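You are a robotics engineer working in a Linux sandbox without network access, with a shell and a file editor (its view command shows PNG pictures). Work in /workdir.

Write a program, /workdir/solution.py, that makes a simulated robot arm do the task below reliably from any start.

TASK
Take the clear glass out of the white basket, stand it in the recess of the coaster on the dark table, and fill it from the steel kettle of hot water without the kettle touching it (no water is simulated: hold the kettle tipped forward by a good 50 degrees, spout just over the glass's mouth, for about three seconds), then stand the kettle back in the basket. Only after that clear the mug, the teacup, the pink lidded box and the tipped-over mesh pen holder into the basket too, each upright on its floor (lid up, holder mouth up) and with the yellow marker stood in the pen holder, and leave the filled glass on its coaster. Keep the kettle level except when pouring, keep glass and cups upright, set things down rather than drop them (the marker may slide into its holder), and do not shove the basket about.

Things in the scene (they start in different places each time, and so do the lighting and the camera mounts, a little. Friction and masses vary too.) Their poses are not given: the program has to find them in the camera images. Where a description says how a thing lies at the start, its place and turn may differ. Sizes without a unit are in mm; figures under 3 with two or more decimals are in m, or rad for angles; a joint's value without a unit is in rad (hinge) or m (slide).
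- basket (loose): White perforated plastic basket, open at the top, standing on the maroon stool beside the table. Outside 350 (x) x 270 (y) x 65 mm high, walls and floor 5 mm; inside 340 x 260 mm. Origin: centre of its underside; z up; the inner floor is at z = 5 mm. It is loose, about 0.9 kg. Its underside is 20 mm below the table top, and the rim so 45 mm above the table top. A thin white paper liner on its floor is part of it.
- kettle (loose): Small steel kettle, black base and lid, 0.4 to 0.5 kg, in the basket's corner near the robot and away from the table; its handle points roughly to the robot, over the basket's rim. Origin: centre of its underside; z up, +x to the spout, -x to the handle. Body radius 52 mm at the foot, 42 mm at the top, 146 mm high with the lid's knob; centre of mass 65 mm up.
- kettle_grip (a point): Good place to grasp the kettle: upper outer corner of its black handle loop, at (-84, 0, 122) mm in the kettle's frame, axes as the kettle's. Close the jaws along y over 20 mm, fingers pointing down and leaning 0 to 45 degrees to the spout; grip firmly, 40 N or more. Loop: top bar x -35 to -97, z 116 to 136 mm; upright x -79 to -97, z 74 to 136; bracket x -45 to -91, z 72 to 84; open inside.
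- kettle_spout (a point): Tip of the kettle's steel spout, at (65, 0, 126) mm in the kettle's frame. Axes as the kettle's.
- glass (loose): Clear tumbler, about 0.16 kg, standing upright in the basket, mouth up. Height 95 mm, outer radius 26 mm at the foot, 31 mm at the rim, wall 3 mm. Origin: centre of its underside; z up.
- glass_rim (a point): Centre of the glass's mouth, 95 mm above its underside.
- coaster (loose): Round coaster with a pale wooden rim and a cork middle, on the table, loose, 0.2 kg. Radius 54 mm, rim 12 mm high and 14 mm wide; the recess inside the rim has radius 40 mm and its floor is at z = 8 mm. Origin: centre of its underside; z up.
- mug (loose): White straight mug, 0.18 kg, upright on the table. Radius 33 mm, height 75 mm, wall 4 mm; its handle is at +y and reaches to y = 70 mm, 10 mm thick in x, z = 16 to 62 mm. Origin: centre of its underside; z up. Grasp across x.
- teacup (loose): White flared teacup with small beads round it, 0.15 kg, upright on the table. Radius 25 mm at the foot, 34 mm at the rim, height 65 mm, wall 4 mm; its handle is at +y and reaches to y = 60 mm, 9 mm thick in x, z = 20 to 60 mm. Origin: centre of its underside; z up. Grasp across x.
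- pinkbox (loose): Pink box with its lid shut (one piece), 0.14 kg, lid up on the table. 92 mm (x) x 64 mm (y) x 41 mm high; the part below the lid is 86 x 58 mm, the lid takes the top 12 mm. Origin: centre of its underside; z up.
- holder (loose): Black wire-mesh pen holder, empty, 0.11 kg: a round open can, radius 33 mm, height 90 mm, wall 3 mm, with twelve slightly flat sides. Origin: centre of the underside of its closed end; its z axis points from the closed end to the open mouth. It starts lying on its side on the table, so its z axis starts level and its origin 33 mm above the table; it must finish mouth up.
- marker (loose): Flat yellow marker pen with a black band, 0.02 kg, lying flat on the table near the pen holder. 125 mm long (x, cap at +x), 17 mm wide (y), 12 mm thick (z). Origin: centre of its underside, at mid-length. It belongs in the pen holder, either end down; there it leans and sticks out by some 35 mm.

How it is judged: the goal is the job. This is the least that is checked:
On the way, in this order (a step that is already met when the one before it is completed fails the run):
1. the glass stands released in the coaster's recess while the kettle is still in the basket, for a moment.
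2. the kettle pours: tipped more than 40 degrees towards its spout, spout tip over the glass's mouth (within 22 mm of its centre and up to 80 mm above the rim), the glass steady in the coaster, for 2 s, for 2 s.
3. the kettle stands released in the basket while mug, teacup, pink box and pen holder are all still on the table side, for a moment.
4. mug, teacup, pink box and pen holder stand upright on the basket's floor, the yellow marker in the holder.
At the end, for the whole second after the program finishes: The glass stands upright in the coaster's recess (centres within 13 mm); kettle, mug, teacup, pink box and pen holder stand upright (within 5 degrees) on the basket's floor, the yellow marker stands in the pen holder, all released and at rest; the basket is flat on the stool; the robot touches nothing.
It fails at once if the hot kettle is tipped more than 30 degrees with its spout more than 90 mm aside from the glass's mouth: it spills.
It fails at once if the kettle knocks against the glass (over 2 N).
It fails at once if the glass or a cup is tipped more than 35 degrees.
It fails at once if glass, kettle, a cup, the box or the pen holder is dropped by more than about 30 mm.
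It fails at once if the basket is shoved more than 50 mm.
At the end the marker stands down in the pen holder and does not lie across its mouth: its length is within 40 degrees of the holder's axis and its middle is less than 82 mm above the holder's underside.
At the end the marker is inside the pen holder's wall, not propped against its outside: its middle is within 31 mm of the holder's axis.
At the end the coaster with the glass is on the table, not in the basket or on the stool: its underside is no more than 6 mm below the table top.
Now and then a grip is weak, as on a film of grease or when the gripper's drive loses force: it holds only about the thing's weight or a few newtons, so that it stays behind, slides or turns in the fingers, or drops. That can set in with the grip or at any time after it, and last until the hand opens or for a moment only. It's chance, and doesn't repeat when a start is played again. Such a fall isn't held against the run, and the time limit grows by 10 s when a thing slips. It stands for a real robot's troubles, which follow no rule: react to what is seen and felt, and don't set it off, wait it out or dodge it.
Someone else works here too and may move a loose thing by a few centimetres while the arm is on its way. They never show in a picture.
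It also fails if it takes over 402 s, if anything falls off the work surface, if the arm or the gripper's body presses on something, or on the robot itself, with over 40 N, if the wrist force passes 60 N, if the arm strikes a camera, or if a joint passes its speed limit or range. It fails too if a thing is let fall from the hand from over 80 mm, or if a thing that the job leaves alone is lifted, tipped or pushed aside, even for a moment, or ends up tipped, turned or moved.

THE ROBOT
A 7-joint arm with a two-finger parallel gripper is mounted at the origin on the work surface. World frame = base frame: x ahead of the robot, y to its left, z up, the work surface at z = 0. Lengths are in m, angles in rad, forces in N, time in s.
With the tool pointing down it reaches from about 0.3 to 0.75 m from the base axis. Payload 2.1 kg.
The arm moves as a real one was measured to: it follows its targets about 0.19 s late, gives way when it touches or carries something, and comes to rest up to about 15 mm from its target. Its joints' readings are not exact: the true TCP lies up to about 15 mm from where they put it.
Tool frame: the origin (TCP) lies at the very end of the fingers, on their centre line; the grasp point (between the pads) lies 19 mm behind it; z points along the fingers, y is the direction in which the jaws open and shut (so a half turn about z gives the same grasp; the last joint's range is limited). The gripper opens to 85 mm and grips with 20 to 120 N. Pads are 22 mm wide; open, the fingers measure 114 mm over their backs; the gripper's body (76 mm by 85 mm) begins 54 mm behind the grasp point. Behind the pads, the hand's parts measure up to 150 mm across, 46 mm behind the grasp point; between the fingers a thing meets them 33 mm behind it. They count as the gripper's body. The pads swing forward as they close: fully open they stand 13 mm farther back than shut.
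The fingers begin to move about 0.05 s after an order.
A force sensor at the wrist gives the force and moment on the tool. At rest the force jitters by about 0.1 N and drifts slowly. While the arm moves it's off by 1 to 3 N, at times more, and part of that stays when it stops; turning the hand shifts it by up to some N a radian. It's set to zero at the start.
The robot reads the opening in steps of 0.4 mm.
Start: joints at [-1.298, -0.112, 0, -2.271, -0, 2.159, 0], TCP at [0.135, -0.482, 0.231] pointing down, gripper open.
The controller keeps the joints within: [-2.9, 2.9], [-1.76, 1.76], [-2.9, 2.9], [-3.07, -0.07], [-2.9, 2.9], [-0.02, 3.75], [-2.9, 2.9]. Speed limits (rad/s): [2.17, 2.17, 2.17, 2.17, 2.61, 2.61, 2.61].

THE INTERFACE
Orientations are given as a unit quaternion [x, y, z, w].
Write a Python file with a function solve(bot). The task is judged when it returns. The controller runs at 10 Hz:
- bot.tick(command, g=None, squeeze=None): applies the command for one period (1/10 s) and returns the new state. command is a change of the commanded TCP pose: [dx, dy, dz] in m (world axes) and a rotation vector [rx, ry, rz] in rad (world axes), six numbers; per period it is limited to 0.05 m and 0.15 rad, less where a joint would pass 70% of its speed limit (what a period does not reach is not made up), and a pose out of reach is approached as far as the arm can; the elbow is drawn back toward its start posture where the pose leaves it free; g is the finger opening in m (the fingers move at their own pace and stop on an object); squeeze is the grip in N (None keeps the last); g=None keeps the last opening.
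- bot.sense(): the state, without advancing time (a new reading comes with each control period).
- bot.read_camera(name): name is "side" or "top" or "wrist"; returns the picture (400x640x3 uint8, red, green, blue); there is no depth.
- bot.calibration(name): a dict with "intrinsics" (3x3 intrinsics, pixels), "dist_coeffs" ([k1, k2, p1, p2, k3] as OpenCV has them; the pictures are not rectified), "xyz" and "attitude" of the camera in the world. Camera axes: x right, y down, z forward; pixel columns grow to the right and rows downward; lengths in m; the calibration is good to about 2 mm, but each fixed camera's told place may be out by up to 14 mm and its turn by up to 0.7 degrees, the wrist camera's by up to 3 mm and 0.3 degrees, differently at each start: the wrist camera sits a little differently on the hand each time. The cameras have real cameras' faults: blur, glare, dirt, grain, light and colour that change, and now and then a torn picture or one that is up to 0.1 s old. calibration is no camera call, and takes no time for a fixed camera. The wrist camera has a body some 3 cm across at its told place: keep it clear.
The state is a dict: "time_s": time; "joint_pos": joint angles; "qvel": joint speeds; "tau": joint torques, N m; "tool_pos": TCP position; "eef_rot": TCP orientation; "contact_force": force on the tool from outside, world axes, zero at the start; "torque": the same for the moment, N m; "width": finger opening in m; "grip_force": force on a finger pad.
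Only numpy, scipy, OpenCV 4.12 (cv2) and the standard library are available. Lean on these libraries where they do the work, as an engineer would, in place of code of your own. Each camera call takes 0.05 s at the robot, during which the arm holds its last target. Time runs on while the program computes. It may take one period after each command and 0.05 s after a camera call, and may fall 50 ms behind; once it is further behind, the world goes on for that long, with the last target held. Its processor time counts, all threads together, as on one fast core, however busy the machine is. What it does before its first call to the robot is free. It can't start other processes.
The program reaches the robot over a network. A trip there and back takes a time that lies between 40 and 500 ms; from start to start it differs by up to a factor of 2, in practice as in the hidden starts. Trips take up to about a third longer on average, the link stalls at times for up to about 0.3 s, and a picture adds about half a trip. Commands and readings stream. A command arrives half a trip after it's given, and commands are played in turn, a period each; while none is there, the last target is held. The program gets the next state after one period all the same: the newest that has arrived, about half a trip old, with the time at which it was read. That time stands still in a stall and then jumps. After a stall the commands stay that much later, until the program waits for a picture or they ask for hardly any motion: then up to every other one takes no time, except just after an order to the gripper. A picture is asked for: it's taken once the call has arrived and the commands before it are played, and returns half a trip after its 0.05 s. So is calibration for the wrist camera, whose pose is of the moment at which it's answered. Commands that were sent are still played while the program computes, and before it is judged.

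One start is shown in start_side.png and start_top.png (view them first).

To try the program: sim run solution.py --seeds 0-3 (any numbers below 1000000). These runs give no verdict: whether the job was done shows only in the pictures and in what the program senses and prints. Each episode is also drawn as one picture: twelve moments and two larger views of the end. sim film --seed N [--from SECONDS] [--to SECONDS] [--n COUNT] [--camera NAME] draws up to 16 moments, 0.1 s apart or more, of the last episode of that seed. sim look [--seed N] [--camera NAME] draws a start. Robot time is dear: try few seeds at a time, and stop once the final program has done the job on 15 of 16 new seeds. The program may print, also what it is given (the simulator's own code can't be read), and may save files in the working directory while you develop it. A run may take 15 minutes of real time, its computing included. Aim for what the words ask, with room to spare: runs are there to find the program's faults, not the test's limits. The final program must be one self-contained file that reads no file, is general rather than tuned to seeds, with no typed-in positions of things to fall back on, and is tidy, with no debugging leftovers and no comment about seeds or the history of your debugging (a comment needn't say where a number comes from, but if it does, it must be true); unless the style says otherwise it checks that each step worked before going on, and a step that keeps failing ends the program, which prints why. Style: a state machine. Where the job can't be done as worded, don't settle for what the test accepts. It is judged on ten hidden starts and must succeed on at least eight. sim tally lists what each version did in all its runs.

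View /workdir/start_side.png

View /workdir/start_top.png

```bash
cd /workdir; ls -la; sim --help; sim run --help; sim film --help; sim look --help; nproc; python3 -V
```

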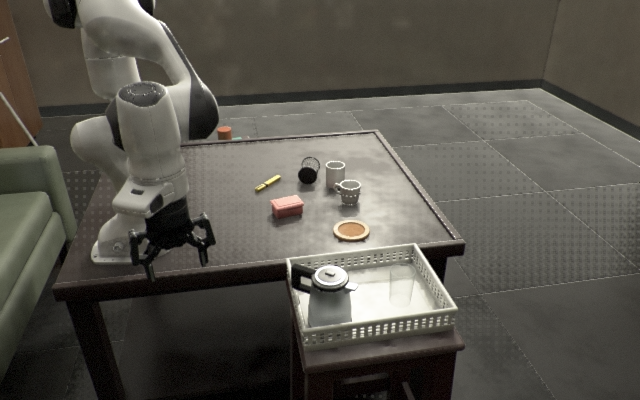

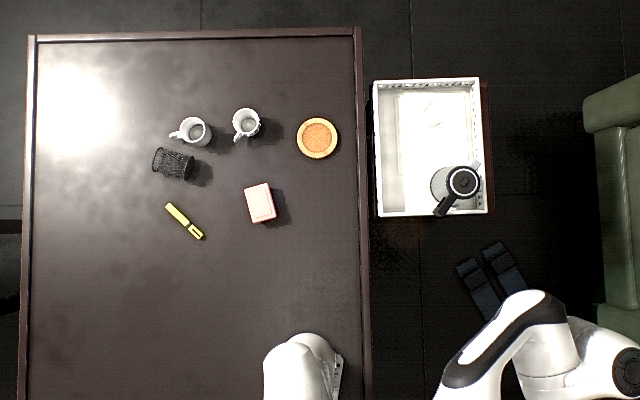

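```text
total 732
drwxr-xr-x  3 agent agent   4096 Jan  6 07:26 .
drwxr-xr-x 23 root  root    4096 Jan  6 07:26 ..
drwxr-xr-x  2 agent agent   4096 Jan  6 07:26 pics
-rw-r--r--  1 agent agent 353107 Jan  1  1970 start_side.png
-rw-r--r--  1 agent agent 378122 Jan  1  1970 start_top.png
usage: sim [-h] {run,look,film,tally} ...

positional arguments:
  {run,look,film,tally}

options:
  -h, --help            show this help message and exit
usage: sim run [-h] [--seeds SEEDS] [--film] program

positional arguments:
  program

options:
  -h, --help     show this help message and exit
  --seeds SEEDS
  --film
usage: sim film [-h] [--seed SEED] [--from START] [--to STOP] [--n N]
                [--camera CAMERA]

options:
  -h, --help       show this help message and exit
  --seed SEED
  --from START
  --to STOP
  --n N
  --camera CAMERA
usage: sim look [-h] [--seed SEED] [--camera CAMERA]

options:
  -h, --help       show this help message and exit
  --seed SEED
  --camera CAMERA
4
Python 3.13.15
```

```bash
cd /workdir; for s in 0 1 2 3 4 5; do for c in side top wrist; do sim look --seed $s --camera $c; done; done; ls -la pics; sim tally; python3 -c "import scipy,cv2,numpy;print(scipy.__version__,cv2.__version__,numpy.__version__)"; pip list 2>/dev/null
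```

```text
picture: /workdir/pics/look_1.png
picture: /workdir/pics/look_2.png
picture: /workdir/pics/look_3.png
picture: /workdir/pics/look_4.png
picture: /workdir/pics/look_5.png
picture: /workdir/pics/look_6.png
picture: /workdir/pics/look_7.png
picture: /workdir/pics/look_8.png
picture: /workdir/pics/look_9.png
picture: /workdir/pics/look_10.png
picture: /workdir/pics/look_11.png
picture: /workdir/pics/look_12.png
picture: /workdir/pics/look_13.png
picture: /workdir/pics/look_14.png
picture: /workdir/pics/look_15.png
picture: /workdir/pics/look_16.png
picture: /workdir/pics/look_17.png
picture: /workdir/pics/look_18.png
total 6448
drwxr-xr-x 2 agent agent   4096 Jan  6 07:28 .
drwxr-xr-x 3 agent agent   4096 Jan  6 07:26 ..
-rw-r--r-- 1 agent agent 362456 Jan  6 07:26 look_1.png
-rw-r--r-- 1 agent agent 375799 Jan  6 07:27 look_10.png
-rw-r--r-- 1 agent agent 415017 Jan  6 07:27 look_11.png
-rw-r--r-- 1 agent agent 298110 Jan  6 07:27 look_12.png
-rw-r--r-- 1 agent agent 482006 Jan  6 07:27 look_13.png
-rw-r--r-- 1 agent agent 272051 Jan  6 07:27 look_14.png
-rw-r--r-- 1 agent agent 338794 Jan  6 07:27 look_15.png
-rw-r--r-- 1 agent agent 406634 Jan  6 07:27 look_16.png
-rw-r--r-- 1 agent agent 243819 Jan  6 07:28 look_17.png
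-rw-r--r-- 1 agent agent 414790 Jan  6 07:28 look_18.png
-rw-r--r-- 1 agent agent 252831 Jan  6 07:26 look_2.png
-rw-r--r-- 1 agent agent 440007 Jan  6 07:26 look_3.png
-rw-r--r-- 1 agent agent 345147 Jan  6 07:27 look_4.png
-rw-r--r-- 1 agent agent 314938 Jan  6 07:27 look_5.png
-rw-r--r-- 1 agent agent 410355 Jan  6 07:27 look_6.png
-rw-r--r-- 1 agent agent 355705 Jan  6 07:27 look_7.png
-rw-r--r-- 1 agent agent 574119 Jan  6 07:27 look_8.png
-rw-r--r-- 1 agent agent 255410 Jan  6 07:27 look_9.png
no runs yet
1.16.1 4.12.0 2.3.5
```

```bash
cd /workdir; mkdir -p dev; cat > dev/mont.py <<'E'
import cv2,sys,numpy as np
def mont(ims,cols,out,scale=1):
    ims=[cv2.imread(i) if isinstance(i,str) else i for i in ims]
    ims=[cv2.resize(i,None,fx=scale,fy=scale,interpolation=cv2.INTER_CUBIC if scale>1 else cv2.INTER_AREA) for i in ims]
    while len(ims)%cols: ims.append(np.zeros_like(ims[0]))
    cv2.imwrite(out,np.vstack([np.hstack(ims[i:i+cols]) for i in range(0,len(ims),cols)]))
if __name__=='__main__': mont(sys.argv[3:],int(sys.argv[2]),sys.argv[1])
E
python3 dev/mont.py dev/a.png 3 pics/look_{1..9}.png;python3 dev/mont.py dev/b.png 3 pics/look_{10..18}.png
```

View /workdir/dev/a.png

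View /workdir/dev/b.png

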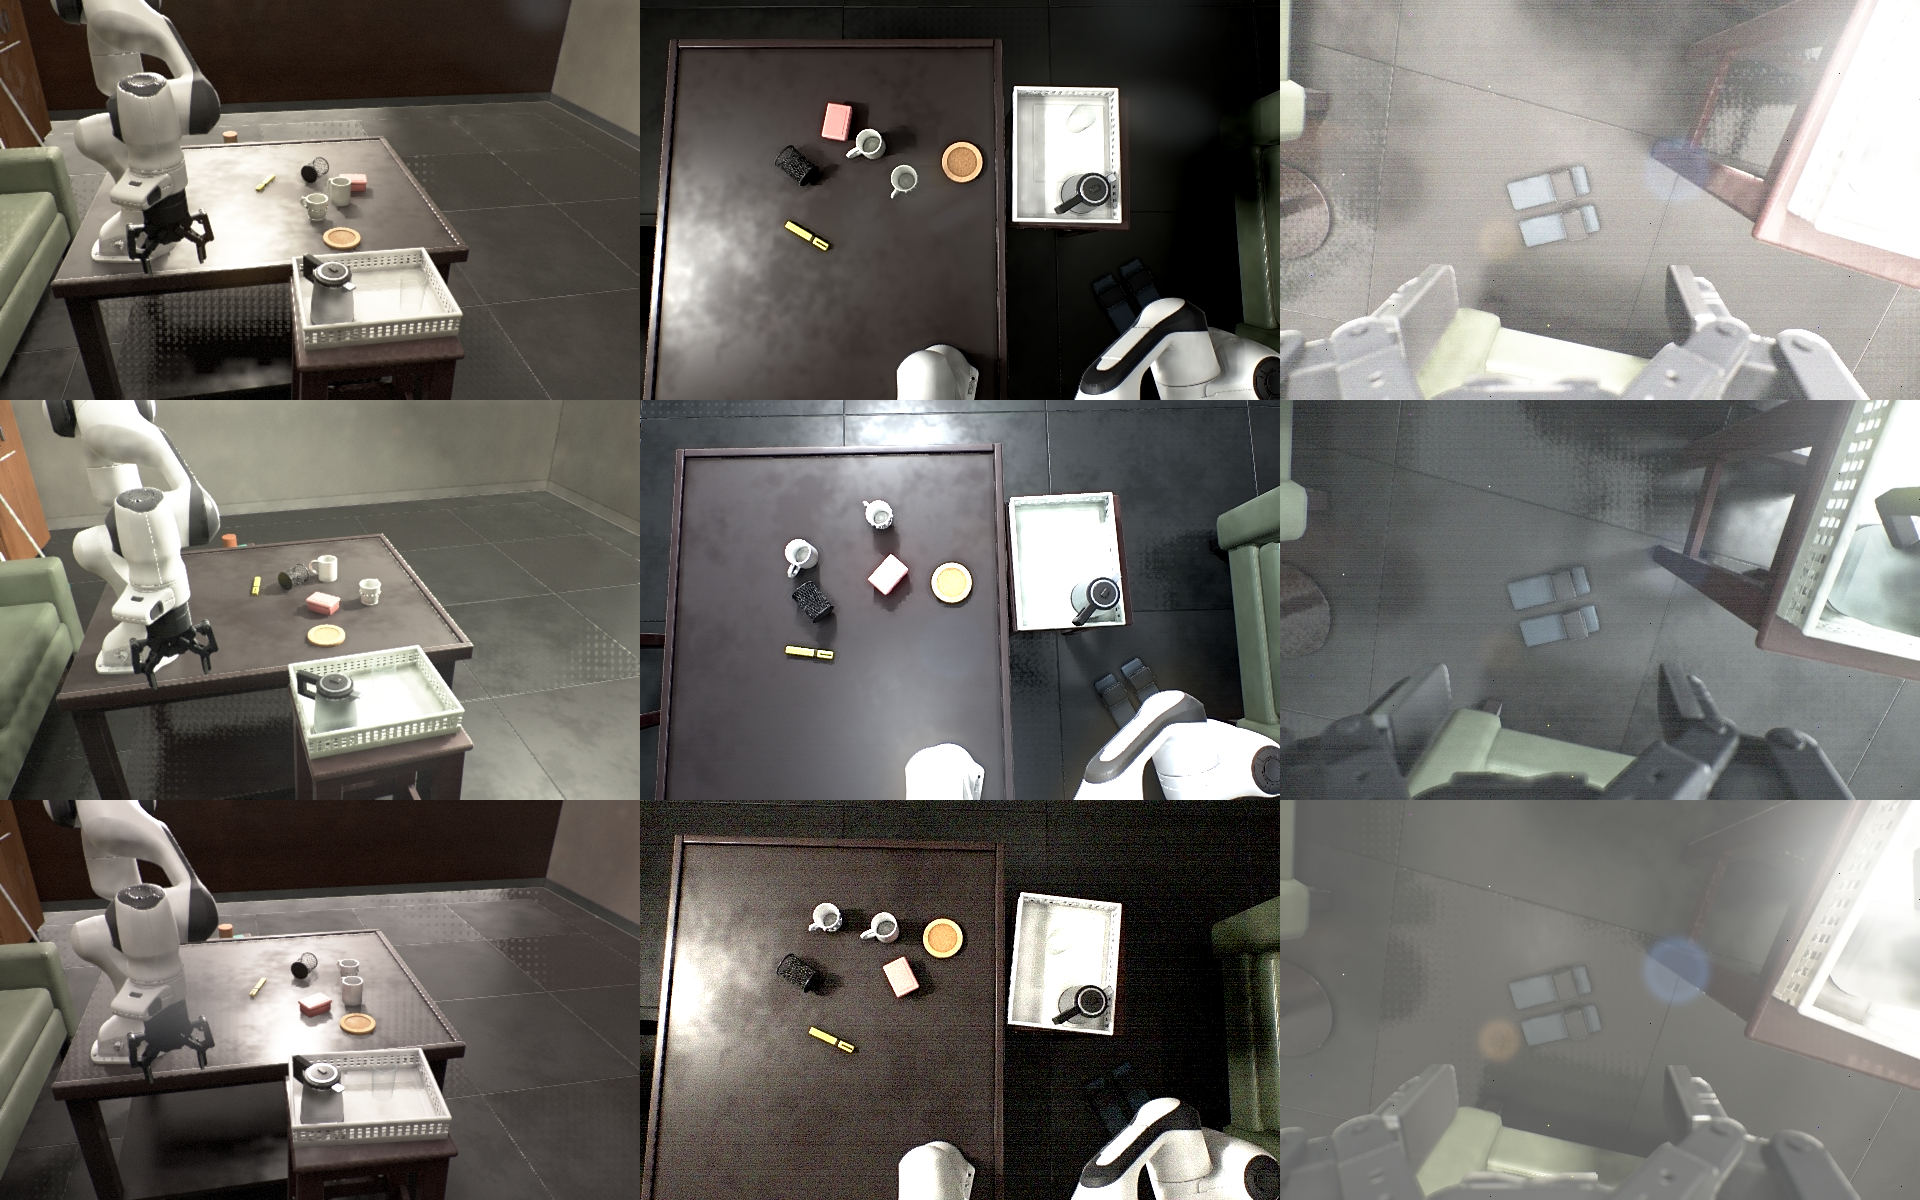

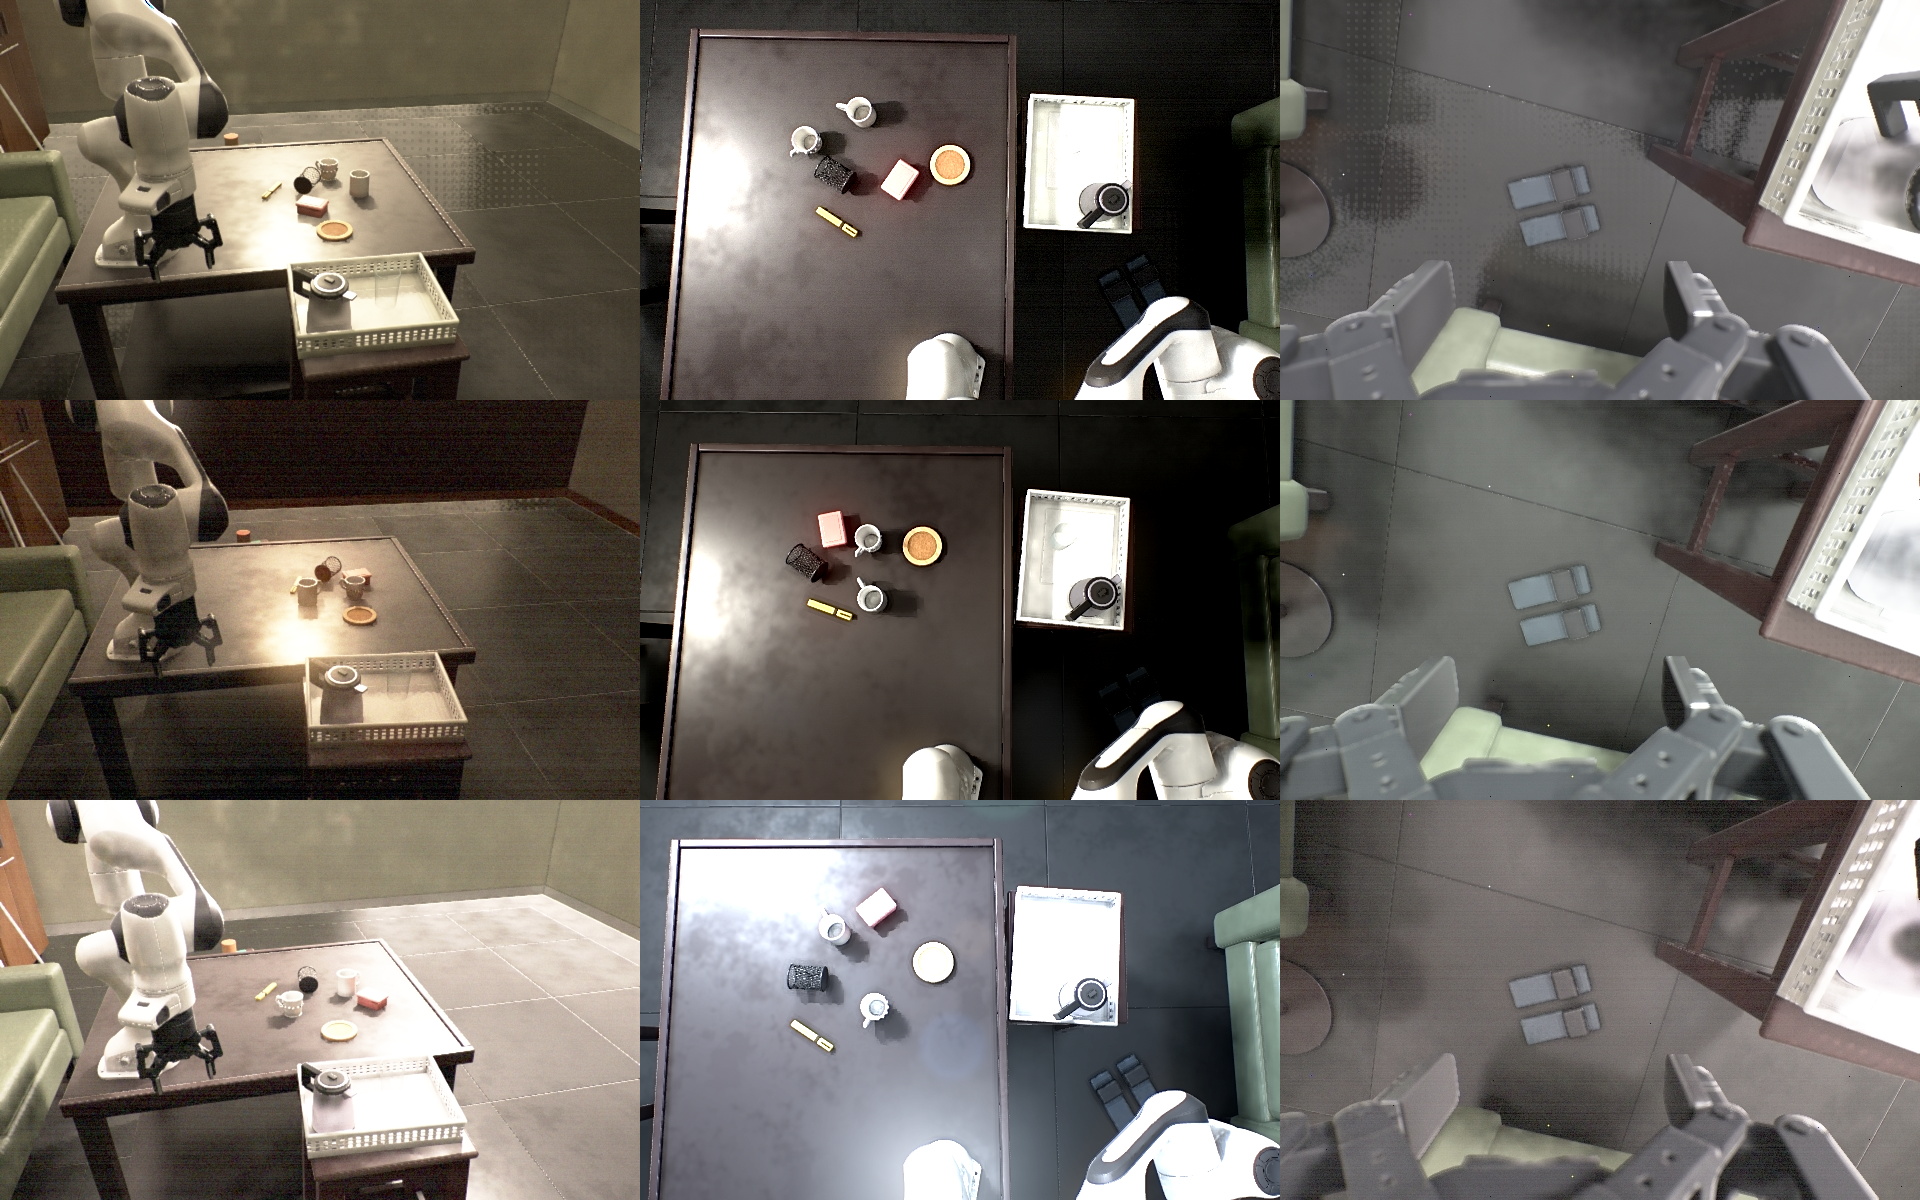

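```bash
cd /workdir; cat > dev/p0.py <<'E'
import numpy as np, pickle, time, os
from scipy.spatial.transform import Rotation as Rot
np.set_printoptions(precision=4,suppress=True,linewidth=150)
def solve(bot):
    s=bot.sense(); print(s)
    for c in ['side','top','wrist']: print(c,bot.calibration(c))
    print(os.getcwd())
    p=np.array(s['tool_pos']);R=Rot.from_quat(s['eef_rot']); print(R.as_matrix())
    c=bot.calibration('wrist'); Rc=Rot.from_quat(c['attitude'])
    print(R.inv().apply(np.array(c['xyz'])-p),(R.inv()*Rc).as_matrix())
    for i in range(25):
        s=bot.tick([0.01*(i<10),0,0.005*(i<10),0,0,0],g=0.0 if i>12 else None)
        print(s['time_s'],np.array(s['tool_pos'])-p,s['width'],s['grip_force'],np.array(s['contact_force']))
    for c in ['side','top','wrist']:
        bot.read_camera(c); print(bot.sense()['time_s'])
    s=bot.sense();p=np.array(s['tool_pos']);R=Rot.from_quat(s['eef_rot'])
    c=bot.calibration('wrist'); Rc=Rot.from_quat(c['attitude'])
    print(R.inv().apply(np.array(c['xyz'])-p),(R.inv()*Rc).as_matrix(), s['joint_pos'],p)
E
time sim run dev/p0.py --seeds 0
```

```text
seed 0: ran (5.63 s)
  peaks (forces smoothed over 0.04 s; joint_speed as a share of its limit): {'wrist_N': 0.9, 'joint_speed': 0.1}
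  printed:
    {'time_s': 0.0, 'joint_pos': array([-1.298 , -0.1106,  0.    , -2.2704, -0.    ,  2.1593,  0.    ]), 'qvel': array([-0.0006, -0.0005, -0.0005, -0.0006,  0.0001,  0.0022,  0.0002]), 'tau': array([ -0.0037, -26.3149,  -0.1145,  22.4177,   0.5784,   2.4435,   0.0527]), 'tool_pos': array([ 0.1347, -0.4816,  0.231 ]), 'eef_rot': array([ 0.7967, -0.6044, -0.0002, -0.0002]), 'contact_force': array([0., 0., 0.]), 'torque': array([-0.004 , -0.0026, -0.0061]), 'grip_force': 0.0, 'width': 0.08551099999999999}
    side {'intrinsics': array([[507.3333,   0.    , 325.7222],
           [  0.    , 507.3333, 213.2778],
           [  0.    ,   0.    ,   1.    ]]), 'dist_coeffs': array([-0.0193,  0.    ,  0.    ,  0.    ,  0.    ]), 'xyz': array([ 0.2781, -1.277 ,  0.7713]), 'attitude': array([ 0.8577, -0.0722,  0.044 , -0.5071])}
    top {'intrinsics': array([[490.5 ,   0.  , 316.42],
           [  0.  , 490.5 , 177.2 ],
           [  0.  ,   0.  ,   1.  ]]), 'dist_coeffs': array([-0.,  0.,  0.,  0.,  0.]), 'xyz': array([ 0.3437, -0.0363,  1.2992]), 'attitude': array([-0.7011,  0.7103, -0.0451,  0.0438])}
    wrist {'intrinsics': array([[360.05  ,   0.    , 321.075 ],
           [  0.    , 359.5917, 202.1417],
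           [  0.    ,   0.    ,   1.    ]]), 'dist_coeffs': array([-0.0553,  0.0627, -0.0009,  0.0009, -0.0205]), 'xyz': array([ 0.1326, -0.4072,  0.3728]), 'attitude': array([0.9806, 0.1345, 0.0194, 0.1412])}
    /workdir
    [[ 0.2694 -0.963  -0.0002]
     [-0.963  -0.2694  0.0006]
     [-0.0006  0.     -1.    ]]
    [-0.0723 -0.018  -0.1417] [[ 0.0001  0.9592  0.2827]
     [-1.      0.0001 -0.0001]
     [-0.0001 -0.2827  0.9592]]
    0.4417 [-0. -0. -0.] 0.08551099999999999 0.0 [-0.0927 -0.061   0.002 ]
    0.55 [-0. -0. -0.] 0.08551099999999999 0.0 [-0.0103 -0.109  -0.0652]
    0.6583 [0. 0. 0.] 0.08551099999999999 0.0 [-0.3463 -0.0994 -0.0088]
    0.7167 [0.0007 0.0002 0.    ] 0.08551099999999999 0.0 [-0.9999 -0.4167 -0.1497]
    0.825 [0.0055 0.0004 0.0012] 0.08551099999999999 0.0 [-1.4368 -0.1918 -0.3046]
    0.9583 [0.0178 0.0002 0.0063] 0.08551099999999999 0.0 [-0.8011 -0.6383 -0.2545]
    1.05 [0.0269 0.0006 0.0108] 0.08551099999999999 0.0 [-0.1176  0.1915  0.0338]
    1.1333 [0.0348 0.0011 0.0153] 0.08551099999999999 0.0 [ 0.29    0.5337 -0.2697]
    1.225 [0.0435 0.0015 0.0205] 0.08551099999999999 0.0 [ 0.1724  0.2392 -0.1741]
    1.3333 [0.0539 0.0018 0.0264] 0.08551099999999999 0.0 [-1.0789  0.2993 -0.2945]
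    1.4583 [0.0661 0.002  0.0327] 0.08551099999999999 0.0 [-0.119  -0.1447 -0.6308]
    1.525 [0.0727 0.002  0.036 ] 0.08551099999999999 0.0 [-0.5883  0.5738  0.1491]
    1.6417 [0.0843 0.002  0.0417] 0.08551099999999999 0.0 [0.2141 0.1329 1.0919]
    1.7583 [0.0941 0.0019 0.0463] 0.08551099999999999 0.0 [ 0.5971  0.434  -0.2042]
    1.825 [0.0969 0.0017 0.0474] 0.08551099999999999 0.0 [0.589  0.1368 0.2489]
    1.9417 [0.098  0.0011 0.0475] 0.08551099999999999 0.0 [ 0.0966 -0.075  -0.1349]
    2.0417 [0.0981 0.0008 0.047 ] 0.074501 0.0 [ 0.1091  0.0811 -0.2725]
    2.15 [0.0982 0.0007 0.0465] 0.059086999999999994 0.0 [-0.1105  0.1938 -0.3845]
    2.225 [0.0981 0.0007 0.0464] 0.047709999999999995 0.0 [-0.1339  0.1833 -0.2126]
    2.325 [0.098  0.0006 0.0464] 0.032296 0.0 [-0.036   0.2098 -0.194 ]
    2.4417 [0.0977 0.0005 0.0465] 0.013578999999999999 0.0 [-0.1367  0.2344 -0.3078]
    2.5417 [0.0977 0.0004 0.0465] 0.000367 0.0 [-0.1735  0.064  -0.3023]
    2.6083 [0.0977 0.0004 0.0465] 0.0 0.0 [-0.0127  0.1029 -0.2699]
    2.7333 [0.0977 0.0004 0.0466] 0.0 0.0 [-0.032   0.1728 -0.3503]
    2.8417 [0.0978 0.0005 0.0466] 0.0 0.0 [ 0.0151  0.0722 -0.2863]
    3.275
    3.6083
    4.0167
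    [-0.0723 -0.018  -0.1417] [[ 0.0001  0.9592  0.2827]
     [-1.      0.0001 -0.0001]
     [-0.0001 -0.2827  0.9592]] [-1.1849 -0.0648  0.0651 -2.0965 -0.      2.0455  0.1644] [ 0.2326 -0.481   0.2776]
seed 0 drawn, picture: /workdir/pics/film_1_0.png
1 run

real	0m28.091s
user	0m0.073s
sys	0m0.037s
```

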